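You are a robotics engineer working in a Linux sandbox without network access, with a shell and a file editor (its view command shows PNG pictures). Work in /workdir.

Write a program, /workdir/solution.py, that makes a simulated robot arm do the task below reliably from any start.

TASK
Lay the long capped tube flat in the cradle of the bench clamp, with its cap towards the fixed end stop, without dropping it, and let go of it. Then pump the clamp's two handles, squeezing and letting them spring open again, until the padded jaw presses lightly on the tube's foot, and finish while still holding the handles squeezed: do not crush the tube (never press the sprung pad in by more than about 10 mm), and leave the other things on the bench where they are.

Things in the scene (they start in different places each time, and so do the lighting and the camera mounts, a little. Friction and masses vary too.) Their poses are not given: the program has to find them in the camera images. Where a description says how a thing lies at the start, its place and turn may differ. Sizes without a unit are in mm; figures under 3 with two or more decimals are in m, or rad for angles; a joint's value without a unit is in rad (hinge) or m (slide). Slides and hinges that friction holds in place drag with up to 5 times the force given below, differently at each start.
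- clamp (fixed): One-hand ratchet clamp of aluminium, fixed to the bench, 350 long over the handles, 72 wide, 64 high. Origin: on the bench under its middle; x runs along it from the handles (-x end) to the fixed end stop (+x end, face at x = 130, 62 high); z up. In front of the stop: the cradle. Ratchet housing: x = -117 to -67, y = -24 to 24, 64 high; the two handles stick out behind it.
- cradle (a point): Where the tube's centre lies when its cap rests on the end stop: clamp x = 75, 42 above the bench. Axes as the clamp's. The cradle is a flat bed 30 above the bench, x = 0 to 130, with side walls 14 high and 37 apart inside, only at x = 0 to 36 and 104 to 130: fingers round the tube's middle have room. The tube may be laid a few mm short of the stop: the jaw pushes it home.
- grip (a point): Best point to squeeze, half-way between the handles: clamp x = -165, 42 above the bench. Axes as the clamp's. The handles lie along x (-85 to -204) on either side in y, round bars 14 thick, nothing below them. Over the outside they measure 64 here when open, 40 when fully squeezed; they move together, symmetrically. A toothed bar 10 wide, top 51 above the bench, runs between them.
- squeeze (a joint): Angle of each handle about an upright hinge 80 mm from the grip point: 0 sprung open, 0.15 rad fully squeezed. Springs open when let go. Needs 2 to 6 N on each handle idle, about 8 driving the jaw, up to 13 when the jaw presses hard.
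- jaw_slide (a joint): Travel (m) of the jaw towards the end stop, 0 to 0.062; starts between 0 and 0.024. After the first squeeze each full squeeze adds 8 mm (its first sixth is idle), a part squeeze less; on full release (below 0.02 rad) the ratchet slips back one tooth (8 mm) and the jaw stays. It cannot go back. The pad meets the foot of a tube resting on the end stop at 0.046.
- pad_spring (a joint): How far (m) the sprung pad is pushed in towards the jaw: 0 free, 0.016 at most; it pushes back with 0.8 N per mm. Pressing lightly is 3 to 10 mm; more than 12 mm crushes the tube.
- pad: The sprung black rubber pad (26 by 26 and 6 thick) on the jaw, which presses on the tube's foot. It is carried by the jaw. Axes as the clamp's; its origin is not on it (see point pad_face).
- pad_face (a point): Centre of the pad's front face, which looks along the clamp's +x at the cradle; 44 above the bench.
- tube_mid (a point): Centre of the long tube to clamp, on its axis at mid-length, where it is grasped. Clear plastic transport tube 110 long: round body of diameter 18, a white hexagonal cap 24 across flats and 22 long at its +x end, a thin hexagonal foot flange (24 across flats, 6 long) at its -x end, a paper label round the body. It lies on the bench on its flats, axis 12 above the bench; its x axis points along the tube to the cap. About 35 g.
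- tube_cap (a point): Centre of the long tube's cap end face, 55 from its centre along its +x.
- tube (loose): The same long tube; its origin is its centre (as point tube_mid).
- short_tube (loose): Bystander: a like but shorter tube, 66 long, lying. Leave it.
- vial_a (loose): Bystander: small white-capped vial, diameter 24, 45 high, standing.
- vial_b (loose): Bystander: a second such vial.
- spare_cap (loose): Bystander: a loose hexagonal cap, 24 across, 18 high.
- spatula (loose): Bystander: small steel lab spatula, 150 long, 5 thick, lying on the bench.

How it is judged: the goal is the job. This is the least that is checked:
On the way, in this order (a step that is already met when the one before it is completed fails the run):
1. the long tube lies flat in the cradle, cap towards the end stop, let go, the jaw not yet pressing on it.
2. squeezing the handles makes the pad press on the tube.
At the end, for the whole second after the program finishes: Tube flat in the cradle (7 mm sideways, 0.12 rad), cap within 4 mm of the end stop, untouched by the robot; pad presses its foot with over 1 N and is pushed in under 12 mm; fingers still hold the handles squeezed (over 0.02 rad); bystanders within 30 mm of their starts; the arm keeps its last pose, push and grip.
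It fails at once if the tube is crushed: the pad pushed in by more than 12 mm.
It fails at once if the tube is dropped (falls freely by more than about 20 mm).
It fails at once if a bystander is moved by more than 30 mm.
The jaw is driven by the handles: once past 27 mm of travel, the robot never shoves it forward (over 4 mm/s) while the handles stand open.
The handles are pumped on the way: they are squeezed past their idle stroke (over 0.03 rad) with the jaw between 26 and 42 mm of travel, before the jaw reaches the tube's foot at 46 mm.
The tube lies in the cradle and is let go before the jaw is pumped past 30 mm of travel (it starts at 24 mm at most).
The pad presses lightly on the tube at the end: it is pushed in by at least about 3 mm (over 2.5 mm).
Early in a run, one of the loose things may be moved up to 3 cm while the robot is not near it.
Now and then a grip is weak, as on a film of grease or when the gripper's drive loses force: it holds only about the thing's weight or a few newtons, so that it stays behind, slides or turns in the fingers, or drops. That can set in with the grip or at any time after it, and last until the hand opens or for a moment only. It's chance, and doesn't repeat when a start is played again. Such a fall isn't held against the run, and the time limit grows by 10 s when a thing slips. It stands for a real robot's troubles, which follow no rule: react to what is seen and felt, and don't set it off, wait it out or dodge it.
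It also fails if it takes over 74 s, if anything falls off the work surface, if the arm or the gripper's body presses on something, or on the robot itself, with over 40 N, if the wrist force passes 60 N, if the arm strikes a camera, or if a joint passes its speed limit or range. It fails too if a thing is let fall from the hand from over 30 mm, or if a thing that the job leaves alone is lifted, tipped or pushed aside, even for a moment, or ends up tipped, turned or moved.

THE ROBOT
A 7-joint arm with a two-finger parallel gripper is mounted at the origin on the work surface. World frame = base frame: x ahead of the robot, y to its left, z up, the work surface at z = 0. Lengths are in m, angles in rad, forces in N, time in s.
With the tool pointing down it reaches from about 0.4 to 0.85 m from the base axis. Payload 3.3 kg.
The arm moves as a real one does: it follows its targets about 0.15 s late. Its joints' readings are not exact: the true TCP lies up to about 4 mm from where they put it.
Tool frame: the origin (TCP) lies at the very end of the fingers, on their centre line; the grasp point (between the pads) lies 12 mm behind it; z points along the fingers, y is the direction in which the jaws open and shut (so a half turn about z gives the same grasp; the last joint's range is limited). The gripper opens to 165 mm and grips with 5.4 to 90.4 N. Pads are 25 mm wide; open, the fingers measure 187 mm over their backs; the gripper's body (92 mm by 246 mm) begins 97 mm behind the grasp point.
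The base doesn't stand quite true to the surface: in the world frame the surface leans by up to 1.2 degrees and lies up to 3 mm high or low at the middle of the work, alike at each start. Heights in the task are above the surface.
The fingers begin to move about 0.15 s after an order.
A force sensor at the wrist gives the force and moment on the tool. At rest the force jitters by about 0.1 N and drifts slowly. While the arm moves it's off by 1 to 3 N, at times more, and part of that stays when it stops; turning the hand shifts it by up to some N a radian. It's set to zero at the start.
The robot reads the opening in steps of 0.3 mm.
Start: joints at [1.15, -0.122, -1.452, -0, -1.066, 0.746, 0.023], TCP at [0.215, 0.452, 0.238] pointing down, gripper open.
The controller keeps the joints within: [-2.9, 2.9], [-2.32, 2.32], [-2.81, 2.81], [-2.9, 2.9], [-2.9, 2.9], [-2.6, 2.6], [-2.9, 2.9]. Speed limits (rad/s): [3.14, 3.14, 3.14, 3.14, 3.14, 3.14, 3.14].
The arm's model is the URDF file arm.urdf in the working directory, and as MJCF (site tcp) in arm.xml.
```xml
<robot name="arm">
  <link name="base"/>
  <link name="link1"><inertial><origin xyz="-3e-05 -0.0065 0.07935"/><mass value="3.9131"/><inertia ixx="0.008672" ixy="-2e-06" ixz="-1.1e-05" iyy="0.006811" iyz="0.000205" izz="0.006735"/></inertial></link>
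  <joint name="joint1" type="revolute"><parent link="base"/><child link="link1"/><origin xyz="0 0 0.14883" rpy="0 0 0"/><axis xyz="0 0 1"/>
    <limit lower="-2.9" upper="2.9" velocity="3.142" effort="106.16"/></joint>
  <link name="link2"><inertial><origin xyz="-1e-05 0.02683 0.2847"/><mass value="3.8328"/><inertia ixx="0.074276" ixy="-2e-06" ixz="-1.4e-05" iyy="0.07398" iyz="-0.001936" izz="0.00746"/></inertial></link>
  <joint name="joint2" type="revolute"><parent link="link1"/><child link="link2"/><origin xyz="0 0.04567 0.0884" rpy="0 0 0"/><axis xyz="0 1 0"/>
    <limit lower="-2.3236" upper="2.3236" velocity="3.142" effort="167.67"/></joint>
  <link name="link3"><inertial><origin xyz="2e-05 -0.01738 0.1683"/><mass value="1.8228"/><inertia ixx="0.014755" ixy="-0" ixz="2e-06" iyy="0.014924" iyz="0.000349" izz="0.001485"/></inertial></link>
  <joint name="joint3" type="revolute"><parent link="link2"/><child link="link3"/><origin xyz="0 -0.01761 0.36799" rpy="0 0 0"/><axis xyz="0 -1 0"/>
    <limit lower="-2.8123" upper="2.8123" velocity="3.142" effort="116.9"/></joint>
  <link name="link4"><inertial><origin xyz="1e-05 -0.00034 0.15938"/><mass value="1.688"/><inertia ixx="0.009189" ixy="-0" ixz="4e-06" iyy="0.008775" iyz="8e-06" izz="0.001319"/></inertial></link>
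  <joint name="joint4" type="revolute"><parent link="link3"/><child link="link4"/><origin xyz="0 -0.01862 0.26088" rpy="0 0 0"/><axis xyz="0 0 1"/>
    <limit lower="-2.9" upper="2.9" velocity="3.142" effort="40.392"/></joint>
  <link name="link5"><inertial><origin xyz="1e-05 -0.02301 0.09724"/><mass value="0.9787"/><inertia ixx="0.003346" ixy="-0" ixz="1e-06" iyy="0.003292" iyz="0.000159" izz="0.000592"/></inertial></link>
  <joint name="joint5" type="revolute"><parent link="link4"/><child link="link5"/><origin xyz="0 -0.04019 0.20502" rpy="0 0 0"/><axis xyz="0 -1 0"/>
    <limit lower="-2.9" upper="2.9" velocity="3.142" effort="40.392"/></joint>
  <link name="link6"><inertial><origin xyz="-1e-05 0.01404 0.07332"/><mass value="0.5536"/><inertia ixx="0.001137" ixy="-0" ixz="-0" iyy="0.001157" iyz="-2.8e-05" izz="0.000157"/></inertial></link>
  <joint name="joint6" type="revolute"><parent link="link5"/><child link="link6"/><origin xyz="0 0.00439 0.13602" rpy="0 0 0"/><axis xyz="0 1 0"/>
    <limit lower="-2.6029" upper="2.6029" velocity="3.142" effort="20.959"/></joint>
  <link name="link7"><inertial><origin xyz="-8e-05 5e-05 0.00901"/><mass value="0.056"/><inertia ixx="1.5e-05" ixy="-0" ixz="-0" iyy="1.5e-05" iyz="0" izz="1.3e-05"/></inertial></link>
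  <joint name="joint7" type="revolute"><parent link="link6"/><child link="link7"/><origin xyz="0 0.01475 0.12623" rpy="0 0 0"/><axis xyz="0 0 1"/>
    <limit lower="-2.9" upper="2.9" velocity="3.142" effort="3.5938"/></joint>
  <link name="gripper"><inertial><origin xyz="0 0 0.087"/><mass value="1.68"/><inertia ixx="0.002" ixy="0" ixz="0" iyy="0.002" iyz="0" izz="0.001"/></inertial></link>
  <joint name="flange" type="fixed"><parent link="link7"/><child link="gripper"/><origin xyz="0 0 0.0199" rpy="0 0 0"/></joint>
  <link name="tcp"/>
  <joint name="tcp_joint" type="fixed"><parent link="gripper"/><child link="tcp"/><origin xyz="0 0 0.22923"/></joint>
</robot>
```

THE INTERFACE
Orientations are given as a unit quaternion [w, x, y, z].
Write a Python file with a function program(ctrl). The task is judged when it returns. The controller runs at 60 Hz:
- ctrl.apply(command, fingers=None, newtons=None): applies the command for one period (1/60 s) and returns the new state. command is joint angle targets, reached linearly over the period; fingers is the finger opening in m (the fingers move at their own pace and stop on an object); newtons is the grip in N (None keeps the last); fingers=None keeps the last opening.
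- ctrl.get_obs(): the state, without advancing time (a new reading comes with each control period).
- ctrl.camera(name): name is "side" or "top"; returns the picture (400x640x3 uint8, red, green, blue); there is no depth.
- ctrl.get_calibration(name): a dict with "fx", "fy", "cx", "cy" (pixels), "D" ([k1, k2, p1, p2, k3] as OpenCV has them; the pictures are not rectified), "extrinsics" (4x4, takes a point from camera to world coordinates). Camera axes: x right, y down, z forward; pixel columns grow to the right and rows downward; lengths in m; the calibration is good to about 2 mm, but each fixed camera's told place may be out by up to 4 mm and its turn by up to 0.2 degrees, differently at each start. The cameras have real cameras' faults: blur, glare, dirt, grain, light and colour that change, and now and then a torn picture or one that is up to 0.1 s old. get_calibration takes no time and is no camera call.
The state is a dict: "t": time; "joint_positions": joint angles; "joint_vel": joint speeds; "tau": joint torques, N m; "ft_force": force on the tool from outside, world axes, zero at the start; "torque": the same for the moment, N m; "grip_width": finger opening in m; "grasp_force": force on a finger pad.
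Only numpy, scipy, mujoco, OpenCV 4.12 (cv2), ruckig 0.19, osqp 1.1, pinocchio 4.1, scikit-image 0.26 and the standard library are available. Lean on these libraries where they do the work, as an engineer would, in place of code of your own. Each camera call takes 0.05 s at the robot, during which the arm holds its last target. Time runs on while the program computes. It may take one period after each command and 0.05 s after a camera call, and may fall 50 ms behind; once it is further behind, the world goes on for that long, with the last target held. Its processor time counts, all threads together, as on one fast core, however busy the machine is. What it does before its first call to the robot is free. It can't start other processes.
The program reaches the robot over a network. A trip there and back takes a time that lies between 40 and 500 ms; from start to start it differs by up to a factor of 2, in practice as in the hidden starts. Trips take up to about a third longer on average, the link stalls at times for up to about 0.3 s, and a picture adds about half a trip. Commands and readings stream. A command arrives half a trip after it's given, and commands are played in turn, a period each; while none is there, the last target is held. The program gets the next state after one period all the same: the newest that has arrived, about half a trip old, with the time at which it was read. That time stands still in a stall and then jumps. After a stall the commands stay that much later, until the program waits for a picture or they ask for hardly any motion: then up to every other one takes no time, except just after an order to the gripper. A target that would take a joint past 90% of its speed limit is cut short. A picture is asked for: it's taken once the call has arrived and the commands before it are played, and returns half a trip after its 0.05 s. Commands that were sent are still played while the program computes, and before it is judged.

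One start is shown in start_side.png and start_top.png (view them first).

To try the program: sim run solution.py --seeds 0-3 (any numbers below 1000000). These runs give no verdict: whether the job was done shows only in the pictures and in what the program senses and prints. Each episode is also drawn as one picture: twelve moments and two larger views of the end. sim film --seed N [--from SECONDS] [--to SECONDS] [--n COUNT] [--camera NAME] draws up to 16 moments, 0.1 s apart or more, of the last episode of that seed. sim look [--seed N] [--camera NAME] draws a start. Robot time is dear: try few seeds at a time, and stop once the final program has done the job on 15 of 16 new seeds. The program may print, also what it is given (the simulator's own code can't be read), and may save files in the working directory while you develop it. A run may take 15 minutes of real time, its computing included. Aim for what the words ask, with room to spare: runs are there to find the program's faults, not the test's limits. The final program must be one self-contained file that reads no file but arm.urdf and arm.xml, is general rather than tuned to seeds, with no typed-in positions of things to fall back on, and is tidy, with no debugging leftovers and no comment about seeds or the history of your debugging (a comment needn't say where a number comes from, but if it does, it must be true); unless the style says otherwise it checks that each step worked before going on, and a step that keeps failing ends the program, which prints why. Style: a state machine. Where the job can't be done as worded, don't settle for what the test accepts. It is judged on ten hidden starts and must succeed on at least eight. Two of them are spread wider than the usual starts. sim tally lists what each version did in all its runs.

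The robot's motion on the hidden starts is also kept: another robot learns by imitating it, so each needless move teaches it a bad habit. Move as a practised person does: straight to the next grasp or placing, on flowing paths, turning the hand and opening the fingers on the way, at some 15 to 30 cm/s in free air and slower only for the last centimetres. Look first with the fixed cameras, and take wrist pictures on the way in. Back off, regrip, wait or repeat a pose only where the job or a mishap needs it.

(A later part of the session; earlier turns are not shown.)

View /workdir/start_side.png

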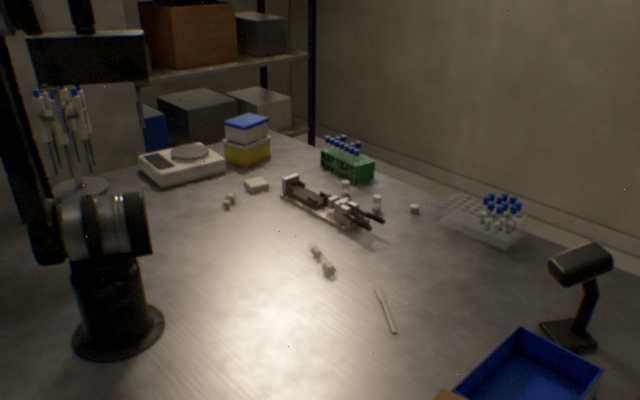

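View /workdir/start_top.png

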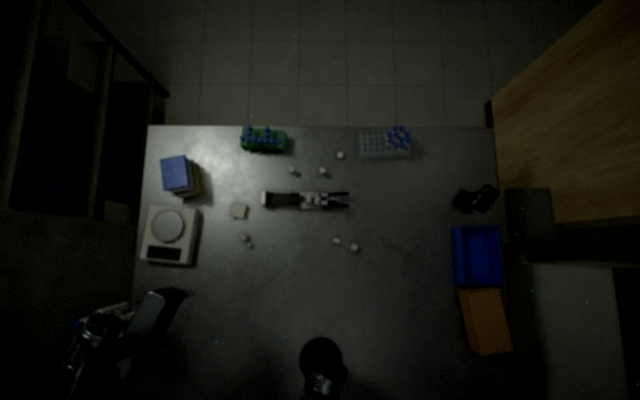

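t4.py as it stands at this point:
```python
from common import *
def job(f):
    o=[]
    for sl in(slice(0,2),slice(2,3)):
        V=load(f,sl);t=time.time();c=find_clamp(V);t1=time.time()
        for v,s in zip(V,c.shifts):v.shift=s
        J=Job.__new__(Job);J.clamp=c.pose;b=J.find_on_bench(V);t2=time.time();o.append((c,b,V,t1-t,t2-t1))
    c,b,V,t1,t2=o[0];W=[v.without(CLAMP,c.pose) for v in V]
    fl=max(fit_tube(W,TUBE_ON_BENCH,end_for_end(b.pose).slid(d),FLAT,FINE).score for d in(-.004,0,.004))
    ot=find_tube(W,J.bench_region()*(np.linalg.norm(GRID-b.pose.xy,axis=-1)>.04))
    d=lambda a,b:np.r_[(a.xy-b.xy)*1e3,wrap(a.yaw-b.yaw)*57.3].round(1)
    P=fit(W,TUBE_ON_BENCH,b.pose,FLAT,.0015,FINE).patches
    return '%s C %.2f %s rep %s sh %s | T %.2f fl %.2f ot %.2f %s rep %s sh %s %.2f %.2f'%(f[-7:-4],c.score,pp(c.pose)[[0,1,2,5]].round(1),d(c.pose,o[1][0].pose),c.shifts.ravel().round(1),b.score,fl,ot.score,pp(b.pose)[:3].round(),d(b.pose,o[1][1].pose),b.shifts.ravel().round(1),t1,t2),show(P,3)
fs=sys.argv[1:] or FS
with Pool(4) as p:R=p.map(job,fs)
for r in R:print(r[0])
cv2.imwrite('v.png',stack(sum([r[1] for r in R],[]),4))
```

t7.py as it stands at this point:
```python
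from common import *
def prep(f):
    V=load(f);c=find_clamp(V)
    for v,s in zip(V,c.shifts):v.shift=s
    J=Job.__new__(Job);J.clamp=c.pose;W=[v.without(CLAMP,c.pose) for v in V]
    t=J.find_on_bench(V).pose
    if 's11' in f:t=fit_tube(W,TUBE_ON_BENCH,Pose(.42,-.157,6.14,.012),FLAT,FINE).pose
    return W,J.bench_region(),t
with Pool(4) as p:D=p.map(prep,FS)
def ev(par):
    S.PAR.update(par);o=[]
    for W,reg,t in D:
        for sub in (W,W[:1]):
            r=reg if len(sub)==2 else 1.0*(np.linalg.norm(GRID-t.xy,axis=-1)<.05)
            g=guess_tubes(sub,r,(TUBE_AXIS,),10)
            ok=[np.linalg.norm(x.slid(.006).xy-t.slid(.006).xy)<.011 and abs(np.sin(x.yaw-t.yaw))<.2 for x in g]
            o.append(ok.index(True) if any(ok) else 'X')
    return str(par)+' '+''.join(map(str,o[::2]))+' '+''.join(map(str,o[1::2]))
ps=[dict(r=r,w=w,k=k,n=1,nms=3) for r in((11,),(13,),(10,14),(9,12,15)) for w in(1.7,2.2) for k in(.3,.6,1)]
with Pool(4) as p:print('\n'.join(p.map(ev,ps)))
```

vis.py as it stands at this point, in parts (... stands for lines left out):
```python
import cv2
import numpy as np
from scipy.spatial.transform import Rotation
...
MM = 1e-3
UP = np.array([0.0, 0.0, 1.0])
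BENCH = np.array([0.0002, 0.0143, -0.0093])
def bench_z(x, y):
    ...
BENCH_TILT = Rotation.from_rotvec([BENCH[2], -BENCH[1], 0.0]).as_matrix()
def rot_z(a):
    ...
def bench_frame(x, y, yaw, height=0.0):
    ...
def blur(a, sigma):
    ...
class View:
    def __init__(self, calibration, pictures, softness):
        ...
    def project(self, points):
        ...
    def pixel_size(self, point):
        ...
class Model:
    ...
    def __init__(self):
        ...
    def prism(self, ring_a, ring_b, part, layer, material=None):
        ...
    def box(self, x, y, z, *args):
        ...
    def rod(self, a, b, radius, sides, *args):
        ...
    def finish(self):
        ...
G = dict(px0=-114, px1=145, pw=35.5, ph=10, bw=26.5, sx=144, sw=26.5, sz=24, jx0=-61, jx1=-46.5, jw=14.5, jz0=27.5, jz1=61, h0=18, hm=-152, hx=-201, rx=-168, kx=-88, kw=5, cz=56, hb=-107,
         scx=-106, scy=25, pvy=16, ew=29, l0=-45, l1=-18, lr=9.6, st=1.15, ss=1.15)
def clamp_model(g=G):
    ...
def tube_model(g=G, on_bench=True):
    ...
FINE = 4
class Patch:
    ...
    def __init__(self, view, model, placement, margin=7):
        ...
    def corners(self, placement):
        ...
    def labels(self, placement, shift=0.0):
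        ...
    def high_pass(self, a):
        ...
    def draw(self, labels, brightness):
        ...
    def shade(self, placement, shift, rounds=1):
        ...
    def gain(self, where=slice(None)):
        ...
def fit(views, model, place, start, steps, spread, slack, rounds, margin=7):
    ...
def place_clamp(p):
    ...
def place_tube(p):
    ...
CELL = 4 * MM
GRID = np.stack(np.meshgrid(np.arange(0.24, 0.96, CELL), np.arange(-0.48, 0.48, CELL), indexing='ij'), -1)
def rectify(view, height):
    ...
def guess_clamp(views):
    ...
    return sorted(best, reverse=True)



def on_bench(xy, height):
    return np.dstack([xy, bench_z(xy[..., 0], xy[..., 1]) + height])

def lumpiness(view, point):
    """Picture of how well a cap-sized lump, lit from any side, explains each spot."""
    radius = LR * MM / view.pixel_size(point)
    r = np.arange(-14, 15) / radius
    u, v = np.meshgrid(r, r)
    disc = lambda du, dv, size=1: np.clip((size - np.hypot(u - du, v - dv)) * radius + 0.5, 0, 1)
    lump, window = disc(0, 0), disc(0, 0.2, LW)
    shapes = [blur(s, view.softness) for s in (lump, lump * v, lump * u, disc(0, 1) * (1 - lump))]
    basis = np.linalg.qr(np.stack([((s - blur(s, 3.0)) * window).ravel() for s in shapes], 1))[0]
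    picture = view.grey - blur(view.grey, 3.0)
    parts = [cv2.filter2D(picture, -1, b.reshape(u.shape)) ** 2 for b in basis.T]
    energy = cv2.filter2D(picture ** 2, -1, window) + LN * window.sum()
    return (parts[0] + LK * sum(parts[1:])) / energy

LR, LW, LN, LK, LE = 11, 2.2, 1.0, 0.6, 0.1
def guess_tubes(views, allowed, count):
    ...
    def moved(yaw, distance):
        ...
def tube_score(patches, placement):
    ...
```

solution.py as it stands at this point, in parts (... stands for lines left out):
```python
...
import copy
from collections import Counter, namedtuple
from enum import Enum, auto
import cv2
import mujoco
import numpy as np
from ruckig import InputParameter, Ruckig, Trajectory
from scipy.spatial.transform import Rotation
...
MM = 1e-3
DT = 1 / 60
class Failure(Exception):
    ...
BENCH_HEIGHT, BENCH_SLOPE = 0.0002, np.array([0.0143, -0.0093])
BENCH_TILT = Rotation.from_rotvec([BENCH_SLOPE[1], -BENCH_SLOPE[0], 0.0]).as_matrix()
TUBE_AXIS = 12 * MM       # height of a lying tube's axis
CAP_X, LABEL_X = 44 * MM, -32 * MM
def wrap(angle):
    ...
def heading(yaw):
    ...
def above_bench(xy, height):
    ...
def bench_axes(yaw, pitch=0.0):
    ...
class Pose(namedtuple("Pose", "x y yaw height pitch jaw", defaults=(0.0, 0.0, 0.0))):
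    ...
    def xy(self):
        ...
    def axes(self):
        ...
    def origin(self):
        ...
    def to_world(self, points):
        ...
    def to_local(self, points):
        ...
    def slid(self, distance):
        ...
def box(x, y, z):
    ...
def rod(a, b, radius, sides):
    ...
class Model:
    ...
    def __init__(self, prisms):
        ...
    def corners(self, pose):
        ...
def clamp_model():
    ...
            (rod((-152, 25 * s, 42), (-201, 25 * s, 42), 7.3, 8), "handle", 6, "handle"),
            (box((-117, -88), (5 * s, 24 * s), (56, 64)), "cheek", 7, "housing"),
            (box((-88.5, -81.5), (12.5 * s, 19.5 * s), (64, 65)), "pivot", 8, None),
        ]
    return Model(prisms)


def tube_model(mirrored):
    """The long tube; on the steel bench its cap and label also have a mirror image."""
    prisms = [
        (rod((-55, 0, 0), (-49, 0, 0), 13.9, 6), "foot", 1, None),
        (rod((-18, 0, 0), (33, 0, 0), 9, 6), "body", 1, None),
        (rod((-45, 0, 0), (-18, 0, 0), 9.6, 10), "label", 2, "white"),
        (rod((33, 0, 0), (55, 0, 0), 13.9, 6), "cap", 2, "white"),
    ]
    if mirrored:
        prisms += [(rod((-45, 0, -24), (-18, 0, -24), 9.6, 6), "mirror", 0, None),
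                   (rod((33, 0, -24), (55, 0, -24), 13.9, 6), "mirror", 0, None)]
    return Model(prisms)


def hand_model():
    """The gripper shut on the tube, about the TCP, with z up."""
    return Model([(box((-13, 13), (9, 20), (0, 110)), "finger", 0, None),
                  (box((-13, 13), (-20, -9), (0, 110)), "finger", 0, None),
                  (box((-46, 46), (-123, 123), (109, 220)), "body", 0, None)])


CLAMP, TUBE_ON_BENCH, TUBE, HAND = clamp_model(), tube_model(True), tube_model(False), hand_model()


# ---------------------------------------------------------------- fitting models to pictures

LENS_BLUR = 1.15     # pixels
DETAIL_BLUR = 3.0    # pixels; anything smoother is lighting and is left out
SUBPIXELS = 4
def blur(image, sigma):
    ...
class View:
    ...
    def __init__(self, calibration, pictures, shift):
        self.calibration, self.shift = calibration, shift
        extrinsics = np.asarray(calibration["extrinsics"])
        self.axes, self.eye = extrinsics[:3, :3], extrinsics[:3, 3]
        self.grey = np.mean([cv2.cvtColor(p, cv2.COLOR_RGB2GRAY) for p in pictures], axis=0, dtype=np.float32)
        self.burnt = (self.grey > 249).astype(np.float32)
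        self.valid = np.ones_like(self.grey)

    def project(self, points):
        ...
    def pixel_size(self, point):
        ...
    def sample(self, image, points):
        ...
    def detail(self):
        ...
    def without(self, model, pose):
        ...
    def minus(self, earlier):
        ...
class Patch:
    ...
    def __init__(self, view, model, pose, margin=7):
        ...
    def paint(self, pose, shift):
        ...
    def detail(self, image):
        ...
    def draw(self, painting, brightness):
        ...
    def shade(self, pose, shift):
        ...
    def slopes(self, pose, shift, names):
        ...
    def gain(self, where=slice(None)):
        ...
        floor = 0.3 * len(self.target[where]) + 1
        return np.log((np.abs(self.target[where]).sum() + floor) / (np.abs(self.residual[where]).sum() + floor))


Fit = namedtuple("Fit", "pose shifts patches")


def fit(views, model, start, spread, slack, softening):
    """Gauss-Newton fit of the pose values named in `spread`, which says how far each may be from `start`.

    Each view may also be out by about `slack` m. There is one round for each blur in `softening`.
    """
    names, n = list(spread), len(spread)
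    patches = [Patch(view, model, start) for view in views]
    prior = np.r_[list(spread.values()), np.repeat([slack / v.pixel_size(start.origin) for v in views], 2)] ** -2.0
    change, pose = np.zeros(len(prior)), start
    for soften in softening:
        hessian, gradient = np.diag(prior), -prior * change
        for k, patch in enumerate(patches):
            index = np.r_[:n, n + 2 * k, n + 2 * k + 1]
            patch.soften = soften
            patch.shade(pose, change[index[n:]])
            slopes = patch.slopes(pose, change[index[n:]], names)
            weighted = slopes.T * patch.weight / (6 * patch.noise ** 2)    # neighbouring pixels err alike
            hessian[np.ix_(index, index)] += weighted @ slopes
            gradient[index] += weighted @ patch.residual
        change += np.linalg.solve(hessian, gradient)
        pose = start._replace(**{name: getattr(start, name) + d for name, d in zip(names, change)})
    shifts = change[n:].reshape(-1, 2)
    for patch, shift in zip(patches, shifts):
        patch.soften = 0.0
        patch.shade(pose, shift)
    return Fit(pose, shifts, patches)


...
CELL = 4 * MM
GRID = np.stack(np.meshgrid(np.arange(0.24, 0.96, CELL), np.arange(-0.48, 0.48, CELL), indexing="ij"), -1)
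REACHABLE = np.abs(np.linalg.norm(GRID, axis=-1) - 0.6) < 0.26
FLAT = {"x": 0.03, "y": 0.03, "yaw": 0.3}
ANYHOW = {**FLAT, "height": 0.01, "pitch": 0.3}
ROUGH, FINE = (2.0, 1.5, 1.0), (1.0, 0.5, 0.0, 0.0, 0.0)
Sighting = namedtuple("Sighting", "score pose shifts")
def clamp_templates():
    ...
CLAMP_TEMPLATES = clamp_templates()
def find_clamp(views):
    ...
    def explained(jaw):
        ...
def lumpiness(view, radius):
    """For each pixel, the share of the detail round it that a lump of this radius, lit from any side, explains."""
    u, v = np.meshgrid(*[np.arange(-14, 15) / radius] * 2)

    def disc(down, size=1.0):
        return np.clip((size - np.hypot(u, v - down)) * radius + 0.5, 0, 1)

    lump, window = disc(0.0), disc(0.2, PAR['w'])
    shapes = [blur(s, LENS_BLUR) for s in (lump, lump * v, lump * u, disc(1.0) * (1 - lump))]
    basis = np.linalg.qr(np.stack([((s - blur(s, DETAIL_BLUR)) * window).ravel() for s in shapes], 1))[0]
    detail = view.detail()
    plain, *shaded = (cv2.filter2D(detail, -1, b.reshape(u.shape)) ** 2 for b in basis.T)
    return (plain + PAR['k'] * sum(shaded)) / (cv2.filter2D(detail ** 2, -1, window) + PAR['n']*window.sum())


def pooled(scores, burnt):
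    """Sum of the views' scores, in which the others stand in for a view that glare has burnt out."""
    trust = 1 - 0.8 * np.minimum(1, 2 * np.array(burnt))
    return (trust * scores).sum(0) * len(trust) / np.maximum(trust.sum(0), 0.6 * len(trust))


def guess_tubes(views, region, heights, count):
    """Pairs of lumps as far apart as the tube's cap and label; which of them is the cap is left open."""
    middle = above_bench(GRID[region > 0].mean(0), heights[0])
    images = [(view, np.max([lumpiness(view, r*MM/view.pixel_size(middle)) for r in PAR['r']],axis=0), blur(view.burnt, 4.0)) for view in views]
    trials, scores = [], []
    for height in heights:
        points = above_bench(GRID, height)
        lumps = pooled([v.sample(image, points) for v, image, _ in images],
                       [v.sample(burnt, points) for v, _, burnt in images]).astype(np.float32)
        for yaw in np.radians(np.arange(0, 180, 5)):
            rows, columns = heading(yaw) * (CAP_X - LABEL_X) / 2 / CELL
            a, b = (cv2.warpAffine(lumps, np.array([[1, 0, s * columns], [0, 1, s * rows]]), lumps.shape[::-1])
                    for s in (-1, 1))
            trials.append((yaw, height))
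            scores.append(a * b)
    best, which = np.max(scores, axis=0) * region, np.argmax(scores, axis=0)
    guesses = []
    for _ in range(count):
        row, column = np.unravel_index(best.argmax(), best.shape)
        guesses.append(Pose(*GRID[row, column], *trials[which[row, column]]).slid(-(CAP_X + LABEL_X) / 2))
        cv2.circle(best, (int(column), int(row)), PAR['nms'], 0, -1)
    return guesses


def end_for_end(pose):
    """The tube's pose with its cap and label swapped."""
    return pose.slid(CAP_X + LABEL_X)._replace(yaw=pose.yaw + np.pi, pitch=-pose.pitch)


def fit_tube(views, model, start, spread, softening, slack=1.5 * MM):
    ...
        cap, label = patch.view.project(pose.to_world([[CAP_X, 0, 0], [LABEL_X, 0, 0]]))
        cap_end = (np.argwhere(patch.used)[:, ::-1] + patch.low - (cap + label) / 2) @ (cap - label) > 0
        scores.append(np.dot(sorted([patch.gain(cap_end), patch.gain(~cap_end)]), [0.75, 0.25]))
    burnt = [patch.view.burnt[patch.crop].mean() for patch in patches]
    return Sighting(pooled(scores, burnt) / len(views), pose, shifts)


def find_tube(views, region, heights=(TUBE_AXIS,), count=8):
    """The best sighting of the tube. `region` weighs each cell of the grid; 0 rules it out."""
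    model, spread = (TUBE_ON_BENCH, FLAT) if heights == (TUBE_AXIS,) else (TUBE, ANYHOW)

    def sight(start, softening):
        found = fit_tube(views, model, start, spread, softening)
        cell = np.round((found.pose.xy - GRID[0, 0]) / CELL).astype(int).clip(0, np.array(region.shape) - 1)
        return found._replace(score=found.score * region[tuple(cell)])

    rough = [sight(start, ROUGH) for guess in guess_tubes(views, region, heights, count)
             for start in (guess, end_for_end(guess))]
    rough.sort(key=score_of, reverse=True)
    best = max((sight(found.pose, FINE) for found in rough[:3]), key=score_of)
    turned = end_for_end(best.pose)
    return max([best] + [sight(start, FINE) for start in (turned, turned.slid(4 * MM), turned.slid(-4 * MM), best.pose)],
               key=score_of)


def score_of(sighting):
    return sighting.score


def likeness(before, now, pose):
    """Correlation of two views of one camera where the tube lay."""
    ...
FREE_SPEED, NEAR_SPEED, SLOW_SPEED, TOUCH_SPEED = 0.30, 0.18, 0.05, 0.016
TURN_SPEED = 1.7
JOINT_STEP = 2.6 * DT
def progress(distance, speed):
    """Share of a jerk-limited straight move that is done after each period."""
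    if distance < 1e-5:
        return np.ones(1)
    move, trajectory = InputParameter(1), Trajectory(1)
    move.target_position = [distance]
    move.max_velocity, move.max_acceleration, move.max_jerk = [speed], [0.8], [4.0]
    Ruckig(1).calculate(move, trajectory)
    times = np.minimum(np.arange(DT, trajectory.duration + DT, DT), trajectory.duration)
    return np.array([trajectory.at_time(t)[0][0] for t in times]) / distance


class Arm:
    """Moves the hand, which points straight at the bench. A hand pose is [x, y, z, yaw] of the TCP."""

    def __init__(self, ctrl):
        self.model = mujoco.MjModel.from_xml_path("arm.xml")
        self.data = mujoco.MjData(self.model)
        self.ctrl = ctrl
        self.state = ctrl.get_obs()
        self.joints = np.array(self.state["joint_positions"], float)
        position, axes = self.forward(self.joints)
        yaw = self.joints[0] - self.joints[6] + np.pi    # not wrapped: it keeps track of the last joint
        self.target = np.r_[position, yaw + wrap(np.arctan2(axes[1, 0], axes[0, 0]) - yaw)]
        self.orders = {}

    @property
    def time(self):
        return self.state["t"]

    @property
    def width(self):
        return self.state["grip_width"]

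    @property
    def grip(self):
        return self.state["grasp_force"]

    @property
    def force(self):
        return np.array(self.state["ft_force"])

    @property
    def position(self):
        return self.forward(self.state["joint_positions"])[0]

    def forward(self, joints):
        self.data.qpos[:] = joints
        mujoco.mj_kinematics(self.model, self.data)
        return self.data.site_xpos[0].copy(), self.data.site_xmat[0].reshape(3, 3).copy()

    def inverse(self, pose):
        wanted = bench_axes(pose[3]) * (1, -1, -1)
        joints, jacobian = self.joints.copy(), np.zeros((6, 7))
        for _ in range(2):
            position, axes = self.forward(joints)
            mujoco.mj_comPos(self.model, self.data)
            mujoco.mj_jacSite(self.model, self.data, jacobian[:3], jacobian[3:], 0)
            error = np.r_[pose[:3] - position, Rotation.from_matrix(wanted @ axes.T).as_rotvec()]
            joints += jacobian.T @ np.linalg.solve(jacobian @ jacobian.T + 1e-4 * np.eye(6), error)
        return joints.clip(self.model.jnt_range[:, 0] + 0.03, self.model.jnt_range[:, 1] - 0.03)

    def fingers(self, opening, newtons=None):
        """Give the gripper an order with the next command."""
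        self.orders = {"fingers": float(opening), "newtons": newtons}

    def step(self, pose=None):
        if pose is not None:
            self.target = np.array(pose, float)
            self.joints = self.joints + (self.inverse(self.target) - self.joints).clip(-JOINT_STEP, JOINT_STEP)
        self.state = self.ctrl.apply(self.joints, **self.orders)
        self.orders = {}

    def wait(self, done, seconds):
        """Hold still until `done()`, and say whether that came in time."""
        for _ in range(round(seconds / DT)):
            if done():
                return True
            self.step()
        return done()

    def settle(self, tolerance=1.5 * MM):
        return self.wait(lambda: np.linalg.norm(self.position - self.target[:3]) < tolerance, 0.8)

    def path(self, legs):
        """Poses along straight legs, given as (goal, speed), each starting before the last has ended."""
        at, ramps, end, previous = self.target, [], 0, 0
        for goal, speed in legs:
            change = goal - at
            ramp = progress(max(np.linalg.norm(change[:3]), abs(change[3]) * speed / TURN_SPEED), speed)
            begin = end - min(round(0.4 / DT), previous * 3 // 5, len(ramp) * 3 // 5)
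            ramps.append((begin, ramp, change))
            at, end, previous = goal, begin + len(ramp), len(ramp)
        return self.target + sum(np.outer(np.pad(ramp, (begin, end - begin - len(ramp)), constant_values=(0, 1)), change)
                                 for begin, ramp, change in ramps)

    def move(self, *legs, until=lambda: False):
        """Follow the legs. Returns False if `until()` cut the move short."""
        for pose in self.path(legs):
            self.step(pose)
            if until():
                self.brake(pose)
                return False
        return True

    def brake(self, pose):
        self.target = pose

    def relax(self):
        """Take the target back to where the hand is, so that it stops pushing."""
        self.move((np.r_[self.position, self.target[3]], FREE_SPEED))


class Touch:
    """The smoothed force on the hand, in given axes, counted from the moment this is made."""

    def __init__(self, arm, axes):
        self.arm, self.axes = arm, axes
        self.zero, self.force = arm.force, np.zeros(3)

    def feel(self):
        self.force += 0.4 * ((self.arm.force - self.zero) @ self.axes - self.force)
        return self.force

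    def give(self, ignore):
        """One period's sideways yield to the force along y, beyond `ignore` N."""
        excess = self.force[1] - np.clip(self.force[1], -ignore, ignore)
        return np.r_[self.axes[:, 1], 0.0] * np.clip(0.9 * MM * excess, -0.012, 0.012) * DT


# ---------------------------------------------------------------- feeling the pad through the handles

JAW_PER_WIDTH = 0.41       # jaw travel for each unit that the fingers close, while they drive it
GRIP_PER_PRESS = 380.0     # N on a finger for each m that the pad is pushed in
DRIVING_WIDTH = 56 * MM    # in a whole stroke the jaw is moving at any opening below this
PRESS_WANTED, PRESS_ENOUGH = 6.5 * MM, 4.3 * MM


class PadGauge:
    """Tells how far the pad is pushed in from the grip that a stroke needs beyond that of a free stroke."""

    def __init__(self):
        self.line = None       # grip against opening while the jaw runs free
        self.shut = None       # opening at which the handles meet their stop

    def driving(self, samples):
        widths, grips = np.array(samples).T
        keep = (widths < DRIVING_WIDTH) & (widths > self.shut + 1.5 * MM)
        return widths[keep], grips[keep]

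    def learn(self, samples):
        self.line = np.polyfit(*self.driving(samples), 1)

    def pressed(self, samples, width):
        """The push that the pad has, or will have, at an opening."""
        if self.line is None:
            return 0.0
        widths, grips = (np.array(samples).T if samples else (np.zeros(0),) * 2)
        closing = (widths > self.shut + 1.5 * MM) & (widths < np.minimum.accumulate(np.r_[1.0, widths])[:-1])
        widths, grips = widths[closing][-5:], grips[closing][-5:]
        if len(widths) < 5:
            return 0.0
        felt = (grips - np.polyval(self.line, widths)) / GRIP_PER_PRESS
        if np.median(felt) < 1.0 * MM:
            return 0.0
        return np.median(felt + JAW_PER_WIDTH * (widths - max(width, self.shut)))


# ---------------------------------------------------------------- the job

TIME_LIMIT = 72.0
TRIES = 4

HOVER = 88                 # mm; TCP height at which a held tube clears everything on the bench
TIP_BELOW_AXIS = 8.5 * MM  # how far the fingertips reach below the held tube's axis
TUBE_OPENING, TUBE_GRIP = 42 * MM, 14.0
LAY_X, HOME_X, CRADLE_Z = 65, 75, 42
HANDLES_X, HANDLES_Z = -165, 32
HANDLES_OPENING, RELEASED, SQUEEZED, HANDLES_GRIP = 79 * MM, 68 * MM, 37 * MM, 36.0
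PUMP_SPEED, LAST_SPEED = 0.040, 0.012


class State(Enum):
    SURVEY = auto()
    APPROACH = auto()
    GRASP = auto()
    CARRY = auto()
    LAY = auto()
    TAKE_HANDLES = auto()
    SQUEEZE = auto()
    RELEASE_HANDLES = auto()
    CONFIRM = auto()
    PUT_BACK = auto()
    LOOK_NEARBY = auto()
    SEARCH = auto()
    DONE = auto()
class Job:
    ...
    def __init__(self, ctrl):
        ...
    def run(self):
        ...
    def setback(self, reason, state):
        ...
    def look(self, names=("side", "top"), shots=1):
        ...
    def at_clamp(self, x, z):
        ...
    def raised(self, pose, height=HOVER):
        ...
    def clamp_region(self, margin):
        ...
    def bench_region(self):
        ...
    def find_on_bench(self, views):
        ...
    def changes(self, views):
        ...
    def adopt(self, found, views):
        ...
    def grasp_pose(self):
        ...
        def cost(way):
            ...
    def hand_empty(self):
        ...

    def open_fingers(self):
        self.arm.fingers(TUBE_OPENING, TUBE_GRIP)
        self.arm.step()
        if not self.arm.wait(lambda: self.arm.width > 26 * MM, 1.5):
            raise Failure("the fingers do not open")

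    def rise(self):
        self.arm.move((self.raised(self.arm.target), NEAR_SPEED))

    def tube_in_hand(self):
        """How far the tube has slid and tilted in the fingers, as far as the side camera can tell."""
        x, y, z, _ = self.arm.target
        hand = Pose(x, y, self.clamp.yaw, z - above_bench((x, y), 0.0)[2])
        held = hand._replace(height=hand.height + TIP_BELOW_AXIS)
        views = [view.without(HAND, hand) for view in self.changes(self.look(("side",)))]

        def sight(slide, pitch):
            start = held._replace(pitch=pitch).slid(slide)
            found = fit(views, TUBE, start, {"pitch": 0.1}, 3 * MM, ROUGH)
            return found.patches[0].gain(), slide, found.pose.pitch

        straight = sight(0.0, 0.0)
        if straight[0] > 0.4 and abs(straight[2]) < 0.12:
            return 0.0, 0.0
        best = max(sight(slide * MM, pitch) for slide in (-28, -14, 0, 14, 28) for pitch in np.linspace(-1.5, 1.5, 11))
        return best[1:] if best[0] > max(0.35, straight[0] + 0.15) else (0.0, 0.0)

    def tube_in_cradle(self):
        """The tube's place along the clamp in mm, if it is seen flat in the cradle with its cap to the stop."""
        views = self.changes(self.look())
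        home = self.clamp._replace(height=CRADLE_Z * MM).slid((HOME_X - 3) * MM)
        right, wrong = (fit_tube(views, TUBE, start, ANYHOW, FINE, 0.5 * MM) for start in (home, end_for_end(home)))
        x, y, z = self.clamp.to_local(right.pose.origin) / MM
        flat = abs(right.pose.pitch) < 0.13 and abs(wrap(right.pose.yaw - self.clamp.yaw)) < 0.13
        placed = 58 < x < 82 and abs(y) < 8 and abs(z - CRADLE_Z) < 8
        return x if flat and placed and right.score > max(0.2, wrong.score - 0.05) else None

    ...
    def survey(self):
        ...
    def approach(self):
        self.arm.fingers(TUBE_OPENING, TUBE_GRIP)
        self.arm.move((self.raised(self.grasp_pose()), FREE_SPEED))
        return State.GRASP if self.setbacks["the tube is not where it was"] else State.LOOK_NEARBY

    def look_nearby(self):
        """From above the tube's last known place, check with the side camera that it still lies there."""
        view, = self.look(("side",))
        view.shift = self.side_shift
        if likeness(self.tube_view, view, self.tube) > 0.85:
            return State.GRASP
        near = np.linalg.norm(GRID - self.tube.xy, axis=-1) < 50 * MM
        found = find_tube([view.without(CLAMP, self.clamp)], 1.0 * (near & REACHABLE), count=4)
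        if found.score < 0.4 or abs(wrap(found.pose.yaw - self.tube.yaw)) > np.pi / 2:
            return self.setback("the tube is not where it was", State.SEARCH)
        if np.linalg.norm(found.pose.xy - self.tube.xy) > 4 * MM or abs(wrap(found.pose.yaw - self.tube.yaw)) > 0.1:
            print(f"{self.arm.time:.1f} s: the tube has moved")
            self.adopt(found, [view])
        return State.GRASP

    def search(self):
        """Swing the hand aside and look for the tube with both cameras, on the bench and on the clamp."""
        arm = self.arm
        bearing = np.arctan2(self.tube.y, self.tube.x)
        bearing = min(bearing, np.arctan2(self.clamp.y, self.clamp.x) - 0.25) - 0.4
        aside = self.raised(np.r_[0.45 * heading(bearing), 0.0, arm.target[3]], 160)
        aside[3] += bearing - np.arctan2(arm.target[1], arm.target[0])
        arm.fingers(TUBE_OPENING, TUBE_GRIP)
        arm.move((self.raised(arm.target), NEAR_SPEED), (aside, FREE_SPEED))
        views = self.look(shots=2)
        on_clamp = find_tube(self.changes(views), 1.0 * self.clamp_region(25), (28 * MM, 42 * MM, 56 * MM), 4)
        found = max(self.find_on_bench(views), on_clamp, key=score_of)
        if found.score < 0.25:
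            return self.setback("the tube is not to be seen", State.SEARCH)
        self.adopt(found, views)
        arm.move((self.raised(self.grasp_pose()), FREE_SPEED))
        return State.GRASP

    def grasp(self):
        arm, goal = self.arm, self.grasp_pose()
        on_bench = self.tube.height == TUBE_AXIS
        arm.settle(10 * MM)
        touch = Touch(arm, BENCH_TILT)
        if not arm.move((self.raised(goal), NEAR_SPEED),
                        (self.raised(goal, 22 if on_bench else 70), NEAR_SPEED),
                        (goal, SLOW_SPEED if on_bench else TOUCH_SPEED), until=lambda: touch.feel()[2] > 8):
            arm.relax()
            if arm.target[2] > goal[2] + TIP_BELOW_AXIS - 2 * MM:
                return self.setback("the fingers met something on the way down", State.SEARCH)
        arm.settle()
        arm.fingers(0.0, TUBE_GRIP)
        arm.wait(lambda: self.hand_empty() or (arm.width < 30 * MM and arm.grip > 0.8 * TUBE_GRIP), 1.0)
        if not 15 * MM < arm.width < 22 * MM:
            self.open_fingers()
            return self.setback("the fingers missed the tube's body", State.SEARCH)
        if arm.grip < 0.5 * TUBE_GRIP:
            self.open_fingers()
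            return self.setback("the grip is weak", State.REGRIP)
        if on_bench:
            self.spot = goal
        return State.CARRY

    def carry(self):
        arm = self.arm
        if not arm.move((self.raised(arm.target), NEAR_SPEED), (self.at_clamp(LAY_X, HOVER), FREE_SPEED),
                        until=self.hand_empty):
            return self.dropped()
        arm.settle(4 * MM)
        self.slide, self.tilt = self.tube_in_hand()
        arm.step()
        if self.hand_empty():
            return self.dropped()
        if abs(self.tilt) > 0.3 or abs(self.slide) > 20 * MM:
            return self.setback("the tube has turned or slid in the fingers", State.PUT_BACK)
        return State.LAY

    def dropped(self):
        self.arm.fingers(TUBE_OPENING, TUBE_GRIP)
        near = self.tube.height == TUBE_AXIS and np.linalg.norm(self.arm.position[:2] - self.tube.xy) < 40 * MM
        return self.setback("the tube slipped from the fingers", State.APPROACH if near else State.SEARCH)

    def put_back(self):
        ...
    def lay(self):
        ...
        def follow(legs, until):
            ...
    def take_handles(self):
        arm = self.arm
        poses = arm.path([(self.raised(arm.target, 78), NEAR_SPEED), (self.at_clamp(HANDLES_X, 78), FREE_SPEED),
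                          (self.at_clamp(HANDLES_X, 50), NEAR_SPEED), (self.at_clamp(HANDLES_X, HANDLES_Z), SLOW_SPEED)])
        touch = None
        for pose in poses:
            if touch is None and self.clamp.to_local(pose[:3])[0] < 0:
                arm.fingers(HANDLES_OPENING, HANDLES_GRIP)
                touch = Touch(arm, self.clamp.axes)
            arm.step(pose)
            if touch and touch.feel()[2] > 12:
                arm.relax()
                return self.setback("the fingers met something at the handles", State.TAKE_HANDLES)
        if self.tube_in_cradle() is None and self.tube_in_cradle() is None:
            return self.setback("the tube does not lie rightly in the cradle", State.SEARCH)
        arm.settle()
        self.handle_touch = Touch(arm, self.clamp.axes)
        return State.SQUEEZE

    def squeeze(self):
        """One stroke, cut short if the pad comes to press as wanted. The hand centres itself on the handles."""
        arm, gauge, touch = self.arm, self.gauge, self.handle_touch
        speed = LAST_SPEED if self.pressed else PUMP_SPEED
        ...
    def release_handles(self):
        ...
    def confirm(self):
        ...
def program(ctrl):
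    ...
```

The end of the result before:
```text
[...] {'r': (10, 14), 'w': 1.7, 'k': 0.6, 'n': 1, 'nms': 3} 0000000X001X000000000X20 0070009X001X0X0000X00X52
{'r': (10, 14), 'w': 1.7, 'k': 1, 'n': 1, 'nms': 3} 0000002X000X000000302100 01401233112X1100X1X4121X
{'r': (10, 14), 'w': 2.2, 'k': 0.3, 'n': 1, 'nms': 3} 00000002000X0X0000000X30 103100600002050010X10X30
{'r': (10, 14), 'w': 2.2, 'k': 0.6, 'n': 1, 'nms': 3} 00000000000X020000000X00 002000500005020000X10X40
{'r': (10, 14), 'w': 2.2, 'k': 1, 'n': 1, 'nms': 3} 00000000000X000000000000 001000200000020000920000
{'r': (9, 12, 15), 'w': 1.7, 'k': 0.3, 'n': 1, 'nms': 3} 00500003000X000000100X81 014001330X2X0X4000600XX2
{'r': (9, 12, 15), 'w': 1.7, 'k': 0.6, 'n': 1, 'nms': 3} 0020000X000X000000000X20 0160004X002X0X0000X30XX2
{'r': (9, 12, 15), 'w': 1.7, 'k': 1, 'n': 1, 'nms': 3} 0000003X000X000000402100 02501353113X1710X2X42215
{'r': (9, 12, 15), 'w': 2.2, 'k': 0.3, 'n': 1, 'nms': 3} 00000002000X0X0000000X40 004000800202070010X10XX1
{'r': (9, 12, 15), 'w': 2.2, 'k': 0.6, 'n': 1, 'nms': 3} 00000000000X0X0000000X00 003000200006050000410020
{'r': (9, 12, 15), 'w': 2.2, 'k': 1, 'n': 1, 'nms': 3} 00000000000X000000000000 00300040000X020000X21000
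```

```bash
cd /workdir; python - <<'E'
s=open('solution.py').read()
s=s.replace("self.burnt = (self.grey > 249).astype(np.float32)","self.burnt = (cv2.blur(self.grey, (21, 21)) > 243).astype(np.float32)")
open('solution.py','w').write(s)
s=open('t7.py').read()
s=s.replace("((11,),(13,),(10,14),(9,12,15)) for w in(1.7,2.2) for k in(.3,.6,1)","((11,),(12,),(13,),(14,)) for w in(2,2.4) for k in(.8,1)")
open('t7.py','w').write(s)
E
python t7.py
```

```text
{'r': (11,), 'w': 2, 'k': 0.8, 'n': 1, 'nms': 3} 00000000000X000000004000 0070000106010100X033300X
{'r': (11,), 'w': 2, 'k': 1, 'n': 1, 'nms': 3} 00000000000X000000001000 0240111020120100X175500X
{'r': (11,), 'w': 2.4, 'k': 0.8, 'n': 1, 'nms': 3} 000000000003000000000000 001000000300010020431000
{'r': (11,), 'w': 2.4, 'k': 1, 'n': 1, 'nms': 3} 000000000005000000X00000 000000101000020000722005
{'r': (12,), 'w': 2, 'k': 0.8, 'n': 1, 'nms': 3} 000000000008000000000000 001000000000000000301000
{'r': (12,), 'w': 2, 'k': 1, 'n': 1, 'nms': 3} 00000000000X000000000000 000000001000000000302000
{'r': (12,), 'w': 2.4, 'k': 0.8, 'n': 1, 'nms': 3} 000000000001000000000000 001000000000000200201000
{'r': (12,), 'w': 2.4, 'k': 1, 'n': 1, 'nms': 3} 000000000005000000X00000 000000101000000200121000
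{'r': (13,), 'w': 2, 'k': 0.8, 'n': 1, 'nms': 3} 000000000003000000X00000 001000000000000000200010
{'r': (13,), 'w': 2, 'k': 1, 'n': 1, 'nms': 3} 000000000006000000X00000 000000000000000000100100
{'r': (13,), 'w': 2.4, 'k': 0.8, 'n': 1, 'nms': 3} 000000000001000000000000 001000000000000000100010
{'r': (13,), 'w': 2.4, 'k': 1, 'n': 1, 'nms': 3} 000000000002000000000000 000000000000000000100100
{'r': (14,), 'w': 2, 'k': 0.8, 'n': 1, 'nms': 3} 000000000001000000X00000 001000000000000000100010
{'r': (14,), 'w': 2, 'k': 1, 'n': 1, 'nms': 3} 000000000001000000X00000 0010000X0000000000100000
{'r': (14,), 'w': 2.4, 'k': 0.8, 'n': 1, 'nms': 3} 000000000001000000000000 001000000000000000100010
{'r': (14,), 'w': 2.4, 'k': 1, 'n': 1, 'nms': 3} 000000000001000000000000 001000000000000000100000
```

```bash
cd /workdir; python - <<'E'
s=open('solution.py').read()
def rep(a,b):
    global s
    assert s.count(a)==1,(s.count(a),a);s=s.replace(a,b)
def between(a,b,new):
    global s
    i=s.index(a);j=s.index(b,i);s=s[:i]+new+s[j:]
between("PAR=dict","    u, v = np.meshgrid",'''def lumpiness(view, point):
    """For each pixel, the share of the detail round it that a cap-sized lump, lit from any side, explains."""
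    radius = 13 * MM / view.pixel_size(point)
''')
rep("PAR['w']","2.4");rep("PAR['k']","0.9");rep("PAR['n']*","")
between("def guess_tubes","def end_for_end",'''def guess_tubes(views, region, heights):
    """Pairs of lumps as far apart as the tube's cap and label; which of them is the cap is left open.

    Most are taken from the views together, and a few from each alone, as the other may be blinded.
    """
    middle = above_bench(GRID[region > 0].mean(0), heights[0])
    images = [lumpiness(view, middle) for view in views]
    guesses = []
    for height in heights:
        points = above_bench(GRID, height)
        lumps = [view.sample(image, points) for view, image in zip(views, images)]
        together = pooled(lumps, [view.sample(view.burnt, points) for view in views]).astype(np.float32)
        guesses += lump_pairs(together, region, height, 4 if len(heights) == 1 else 2)
        if len(views) > 1 and len(heights) == 1:
            guesses += [guess for alone in lumps for guess in lump_pairs(alone, region, height, 2)]
    return list(dict.fromkeys(guesses))


def lump_pairs(lumps, region, height, count):
    yaws, scores = np.radians(np.arange(0, 180, 6)), []
    for yaw in yaws:
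        rows, columns = heading(yaw) * (CAP_X - LABEL_X) / 2 / CELL
        a, b = (cv2.warpAffine(lumps, np.array([[1, 0, s * columns], [0, 1, s * rows]]), lumps.shape[::-1])
                for s in (-1, 1))
        scores.append(a * b)
    best, turn = np.max(scores, axis=0) * region, np.argmax(scores, axis=0)
    pairs = []
    for _ in range(count):
        row, column = np.unravel_index(best.argmax(), best.shape)
        pairs.append(Pose(*GRID[row, column], yaws[turn[row, column]], height).slid(-(CAP_X + LABEL_X) / 2))
        cv2.circle(best, (int(column), int(row)), 3, 0, -1)
    return pairs


''')
between("def tube_model","def hand_model",'''def tube_model(half, label_end, mirrored):
    """A tube of half this length; on the steel bench its cap and label also have a mirror image."""
    def white(z, sides):
        return rod((10 - half, 0, z), (label_end, 0, z), 9.6, sides), rod((half - 22, 0, z), (half, 0, z), 13.9, 6)

    label, cap = white(0, 10)
    return Model([(rod((-half, 0, 0), (6 - half, 0, 0), 13.9, 6), "foot", 1, None),
                  (rod((label_end, 0, 0), (half - 22, 0, 0), 9, 6), "body", 1, None),
                  (label, "label", 2, "white"), (cap, "cap", 2, "white")]
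                 + [(image, "mirror", 0, None) for image in white(-24, 6) if mirrored])


''')
rep("CLAMP, TUBE_ON_BENCH, TUBE, HAND = clamp_model(), tube_model(True), tube_model(False), hand_model()",
"CLAMP, HAND = clamp_model(), hand_model()\nTUBE, TUBE_ON_BENCH, SHORT_TUBE = tube_model(55, -18, False), tube_model(55, -18, True), tube_model(33, -9, True)")
rep("def fit(views, model, start, spread, slack, softening):","def fit(views, model, start, spread, slack, softening, window=None):")
rep('''There is one round for each blur in `softening`.
''','''There is one round for each blur in `softening`.
    `window`, a model and its pose, chooses the pixels that count; by default those round the start.
''')
rep("[Patch(view, model, start) for view in views]","[Patch(view, *(window or (model, start))) for view in views]")
rep("            patch.soften = soften\n","            patch.model, patch.soften = model, soften\n")
between("def find_tube","def score_of",'''def is_short_tube(views, pose):
    """Whether the short tube explains the pictures round a sighting better than the long one."""
    def gain(model, start):
        patches = fit(views, model, start, FLAT, 1.5 * MM, (2.0, 1.0, 0.0), (TUBE_ON_BENCH, pose)).patches
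        return sum(patch.gain() for patch in patches)

    return max(gain(SHORT_TUBE, p.slid(5 * MM)) for p in (pose, end_for_end(pose))) > gain(TUBE_ON_BENCH, pose)


def find_tube(views, region, heights=(TUBE_AXIS,)):
    """The best sighting of the tube. `region` weighs each cell of the grid; 0 rules it out."""
    on_bench = heights == (TUBE_AXIS,)
    model, spread = (TUBE_ON_BENCH, FLAT) if on_bench else (TUBE, ANYHOW)

    def sight(start, softening):
        found = fit_tube(views, model, start, spread, softening)
        cell = np.round((found.pose.xy - GRID[0, 0]) / CELL).astype(int).clip(0, np.array(region.shape) - 1)
        return found._replace(score=found.score * region[tuple(cell)])

    rough = [sight(start, ROUGH) for guess in guess_tubes(views, region, heights)
             for start in (guess, end_for_end(guess))]
    rough.sort(key=score_of, reverse=True)
    while rough:
        best = max((sight(found.pose, FINE) for found in rough[:3]), key=score_of)
        if not (on_bench and is_short_tube(views, best.pose)):
            turned = end_for_end(best.pose)
            starts = (best.pose, turned.slid(3 * MM), turned.slid(-3 * MM))
            return max([best] + [sight(start, FINE) for start in starts], key=score_of)
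        rough = [found for found in rough[1:] if np.linalg.norm(found.pose.xy - best.pose.xy) > 25 * MM]
    return Sighting(0.0, None, None)


''')
rep(", count=4)",")");rep("56 * MM), 4)","56 * MM))")
rep('''                self.brake(pose)
''','');rep('''    def brake(self, pose):
        self.target = pose

''','')
rep('''    def rise(self):
        self.arm.move((self.raised(self.arm.target), NEAR_SPEED))

''','')
rep("    GRASP = auto()\n","    DESCEND = auto()\n    GRIP = auto()\n")
rep('State.GRASP if self.setbacks["the tube is not where it was"] else State.LOOK_NEARBY','State.LOOK_NEARBY')
s=s.replace("State.GRASP","State.DESCEND").replace("State.REGRIP","State.GRIP").replace("def grasp(self)","def descend(self)")
rep('''        arm.settle()
        arm.fingers(0.0, TUBE_GRIP)
''','''        arm.settle()
        if on_bench:
            self.spot = goal
        return State.GRIP

    def grip(self):
        arm = self.arm
        arm.fingers(0.0, TUBE_GRIP)
''')
rep('''        if on_bench:
            self.spot = goal
        return State.CARRY''','        return State.CARRY')
between("        bearing = np.arctan2(self.tube.y","        aside = ",'''        bearing = max(np.arctan2(y, x) for x, y in (self.tube.xy, self.at_clamp(HOME_X, 0)[:2])) + 0.45
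''')
rep("self.tube.xy) < 40 * MM","self.tube.xy) < 70 * MM")
open('solution.py','w').write(s)
E
cat > hook.py <<'E'


import pickle
class Proxy:
    def __init__(s,c):s.c=c;s.log=[];s.pics=[];s.tag='';s.f=None
    def get_obs(s):return s.c.get_obs()
    def get_calibration(s,n):return s.c.get_calibration(n)
    def camera(s,n):
        p=s.c.camera(n);s.pics.append((s.tag,n,p,s.job.arm.target.copy()));return p
    def apply(s,q,fingers=None,newtons=None):
        st=s.c.apply(q,fingers,newtons)
        if fingers is not None:s.f=fingers
        s.log.append(dict(st,tag=s.tag,fing=s.f,cmd=s.job.arm.target.copy()));return st
def program(ctrl):
    P=Proxy(ctrl);J=Job(P);P.job=J;seq=[]
    for st in State:
        n=st.name.lower()
        if hasattr(J,n):
            def w(f=getattr(J,n),n=n):
                seq.append('%s@%.1f'%(n[:6],J.arm.time));P.tag='%s%d'%(n,len(seq));r=f()
                if n=='squeeze':seq.append('(%.1f)'%(J.pressed*1e3))
                return r
            setattr(J,n,w)
    for n in('tube_in_hand','tube_in_cradle'):
        def w(f=getattr(J,n),n=n):
            r=f();seq.append('[%s]'%(np.round(r,3) if r is not None else r));return r
        setattr(J,n,w)
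    try:J.run()
    except Failure as e:print('stopped',e)
    finally:
        print(' '.join(seq));cal={n:ctrl.get_calibration(n) for n in('side','top')}
        name='/workdir/runs/r_%.5f.pkl'%cal['top']['extrinsics'][0][3]
        pickle.dump(dict(log=P.log,pics=P.pics,cal=cal,clamp=tuple(J.clamp),tube=tuple(J.tube),shifts=J.shifts),open(name,'wb'));print(name)
E
cat > go.sh <<'E'
mkdir -p runs; cat solution.py $2 hook.py > dev.py; sim run dev.py --seeds $1 > log.txt; python - <<'P'
import re,os
t=open('log.txt').read()
for b in re.split(r'(?=seed \d+: )',t):
    m=re.search(r'seed (\d+):.*?(/workdir/runs/r_\S+)',b,re.S)
    if m:os.rename(m[2],'runs/s%03d.pkl'%int(m[1]))
print(re.sub(r' */workdir/runs.*\n|  printed:\n|\(forces smoothed.*limit\)','',t))
P
E
python t4.py | cut -c1-4,85-; bash go.sh 0-2
```

```text
s00  T 0.96 fl 0.70 ot 0.23 [553. 159.  52.] rep [ 0.2 -0.  -0. ] sh [-1.1  1.1  0.2 -0.8] 0.85 0.57
s01 9 fl 0.55 ot 0.32 [522. 120.   8.] rep [0.  0.2 0. ] sh [-0.1  1.2 -0.2 -0.3] 0.55 0.52
s02  T 0.66 fl 0.45 ot 0.13 [475.  65.  59.] rep [-0.2  0.3  0.1] sh [ 0.2 -0.1 -0.   0.1] 0.69 0.59
s03  T 0.81 fl 0.72 ot 0.40 [493. -38. 221.] rep [0.1 0.3 0. ] sh [ 0.1  0.  -0.   0. ] 0.61 0.51
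s04  T 0.92 fl 0.65 ot 0.30 [500.  17.  97.] rep [-0.2 -0.5  0.2] sh [-0.5 -0.6  0.3 -0.1] 0.58 0.68
s05 0.82 fl 0.49 ot 0.19 [425.  90. 325.] rep [ 0.1  0.2 -0. ] sh [ 0.4 -0.9  0.   0.4] 0.52 0.54
s06  T 0.50 fl 0.46 ot 0.20 [537.  33.  33.] rep [-0.   0.5  0.1] sh [ 0.   0.2 -0.1 -0. ] 0.56 0.53
s07 0.73 fl 0.55 ot 0.29 [ 506. -160.  122.] rep [-0.4 -0.2 -0. ] sh [ 0.3  1.9 -0.5 -0.4] 0.54 0.67
s08  T 0.84 fl 0.47 ot 0.22 [492. 107. 265.] rep [-0.3 -0.2  0. ] sh [-0.7  0.3  0.2 -0.4] 0.57 0.52
s09 0.60 fl 0.26 ot 0.31 [487. 170. 264.] rep [-0.2 -0.4  0.1] sh [-1.1  0.7  0.3 -0.7] 0.59 0.54
s10 4] | T 0.76 fl 0.45 ot 0.29 [464. 152. 191.] rep [ 0.1 -0.   0.1] sh [-0.9  1.   0.1 -0.7] 0.62 0.63
s11  T 0.74 fl 0.33 ot 0.24 [ 423. -155.  351.] rep [-366.2 -122.1  -98.9] sh [ 0.3  1.  -0.3 -0.1] 0.62 0.53
s12  T 0.84 fl 0.56 ot 0.34 [530. 130. 164.] rep [0.2 0.  0. ] sh [ 0.1  0.8 -0.2 -0.1] 0.53 0.54
s13  T 0.44 fl 0.32 ot 0.32 [495.  45. 207.] rep [ 0.1 -0.   0.2] sh [-0.6  1.   0.  -0.5] 0.61 0.49
s14  T 0.94 fl 0.56 ot 0.36 [517. 127.  11.] rep [ 0.   0.1 -0. ] sh [ 0.4 -0.4 -0.1  0.3] 0.54 0.55
s15 0.75 fl 0.44 ot 0.25 [540. 144. 224.] rep [-0.1 -0.2 -0. ] sh [ 0.2  0.5 -0.2 -0. ] 0.52 0.48
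s16 2] | T 1.05 fl 0.65 ot 0.31 [518. 213. 103.] rep [0.3 0.2 0. ] sh [-0.  -1.1  0.3  0.2] 0.55 0.47
s17  T 0.77 fl 0.48 ot 0.29 [471.  33. 336.] rep [0.1 0.1 0. ] sh [ 0.2 -1.   0.1  0.3] 0.50 0.48
s18  T 0.72 fl 0.50 ot 0.25 [494. 114. -10.] rep [ 0.  -0.1 -0. ] sh [-0.4  0.6  0.  -0.3] 0.54 0.67
s19 0.97 fl 0.67 ot 0.25 [534. 176.  56.] rep [ 0. -0. -0.] sh [ 0.2 -0.6  0.   0.2] 0.60 0.53
s20  T 0.85 fl 0.50 ot 0.26 [ 437. -109.  211.] rep [ 0.2  0.4 -0. ] sh [ 0.   0.1 -0.  -0. ] 0.52 0.48
s21 0.72 fl 0.45 ot 0.31 [489. -36. 309.] rep [0.2 0.1 0. ] sh [ 0.1  2.  -0.5 -0.4] 0.50 0.51
s22  T 0.43 fl 0.30 ot 0.18 [469. 139. 245.] rep [ 0.2 -0.1 -0.4] sh [ 0.1 -0.2  0.   0.1] 0.50 0.48
s23 0.71 fl 0.46 ot 0.39 [449.  35.  97.] rep [ 0.  -0.1 -0.1] sh [ 0.5 -1.   0.   0.4] 0.52 0.52
seed 0: ran (19.74 s, 1.21 s of it while the program computed)
  peaks : {'wrist_N': 10.78, 'joint_speed': 0.38}
    done: 4 strokes, pad pushed in 9.4 mm, cap 0.1 mm from the stop
    survey@0.0 approa@0.0 look_n@3.9 descen@3.9 grip@5.3 carry@5.7 [[0. 0.]] lay@7.7 take_h@10.0 [74.657] squeez@12.7 (0.0) releas@13.8 squeez@14.2 (0.0) releas@15.1 squeez@15.5 (0.0) releas@16.5 squeez@16.9 (9.4) confir@17.9 [74.923]
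seed 1: ran (23.52 s, 1.12 s of it while the program computed)
  peaks : {'wrist_N': 10.44, 'joint_speed': 0.53}
    done: 6 strokes, pad pushed in 7.1 mm, cap -1.3 mm from the stop
    survey@0.0 approa@0.0 look_n@3.8 descen@3.8 grip@5.1 carry@5.5 [[0. 0.]] lay@7.8 take_h@9.8 [75.427] squeez@12.4 (0.0) releas@13.5 squeez@13.9 (0.0) releas@14.8 squeez@15.2 (3.5) releas@16.2 squeez@16.6 (0.0) releas@18.9 squeez@19.4 (0.0) releas@20.4 squeez@20.8 (7.1) confir@21.8 [76.279]
seed 2: ran (23.96 s, 0.82 s of it while the program computed)
  peaks : {'wrist_N': 10.99, 'joint_speed': 0.25}
    3.6 s: the tube has moved
    17.5 s: the handles did not close
    19.3 s: the handles did not close
    20.8 s: the handles did not close
    done: 3 strokes, pad pushed in 10.6 mm, cap 2.8 mm from the stop
    survey@0.0 approa@0.0 look_n@3.6 descen@3.6 grip@5.4 carry@5.8 [[0. 0.]] lay@8.0 take_h@10.6 [72.5] squeez@13.2 (0.0) releas@14.3 squeez@14.8 (0.0) releas@15.7 squeez@16.1 (0.0) releas@17.5 squeez@17.9 (0.0) releas@19.3 squeez@19.6 (0.0) releas@20.8 squeez@21.2 (10.6) confir@22.1 [72.238]
seed 0 drawn, picture: /workdir/pics/film_29_0.png
seed 1 drawn, picture: /workdir/pics/film_29_1.png
seed 2 drawn, picture: /workdir/pics/film_29_2.png
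3 run
```

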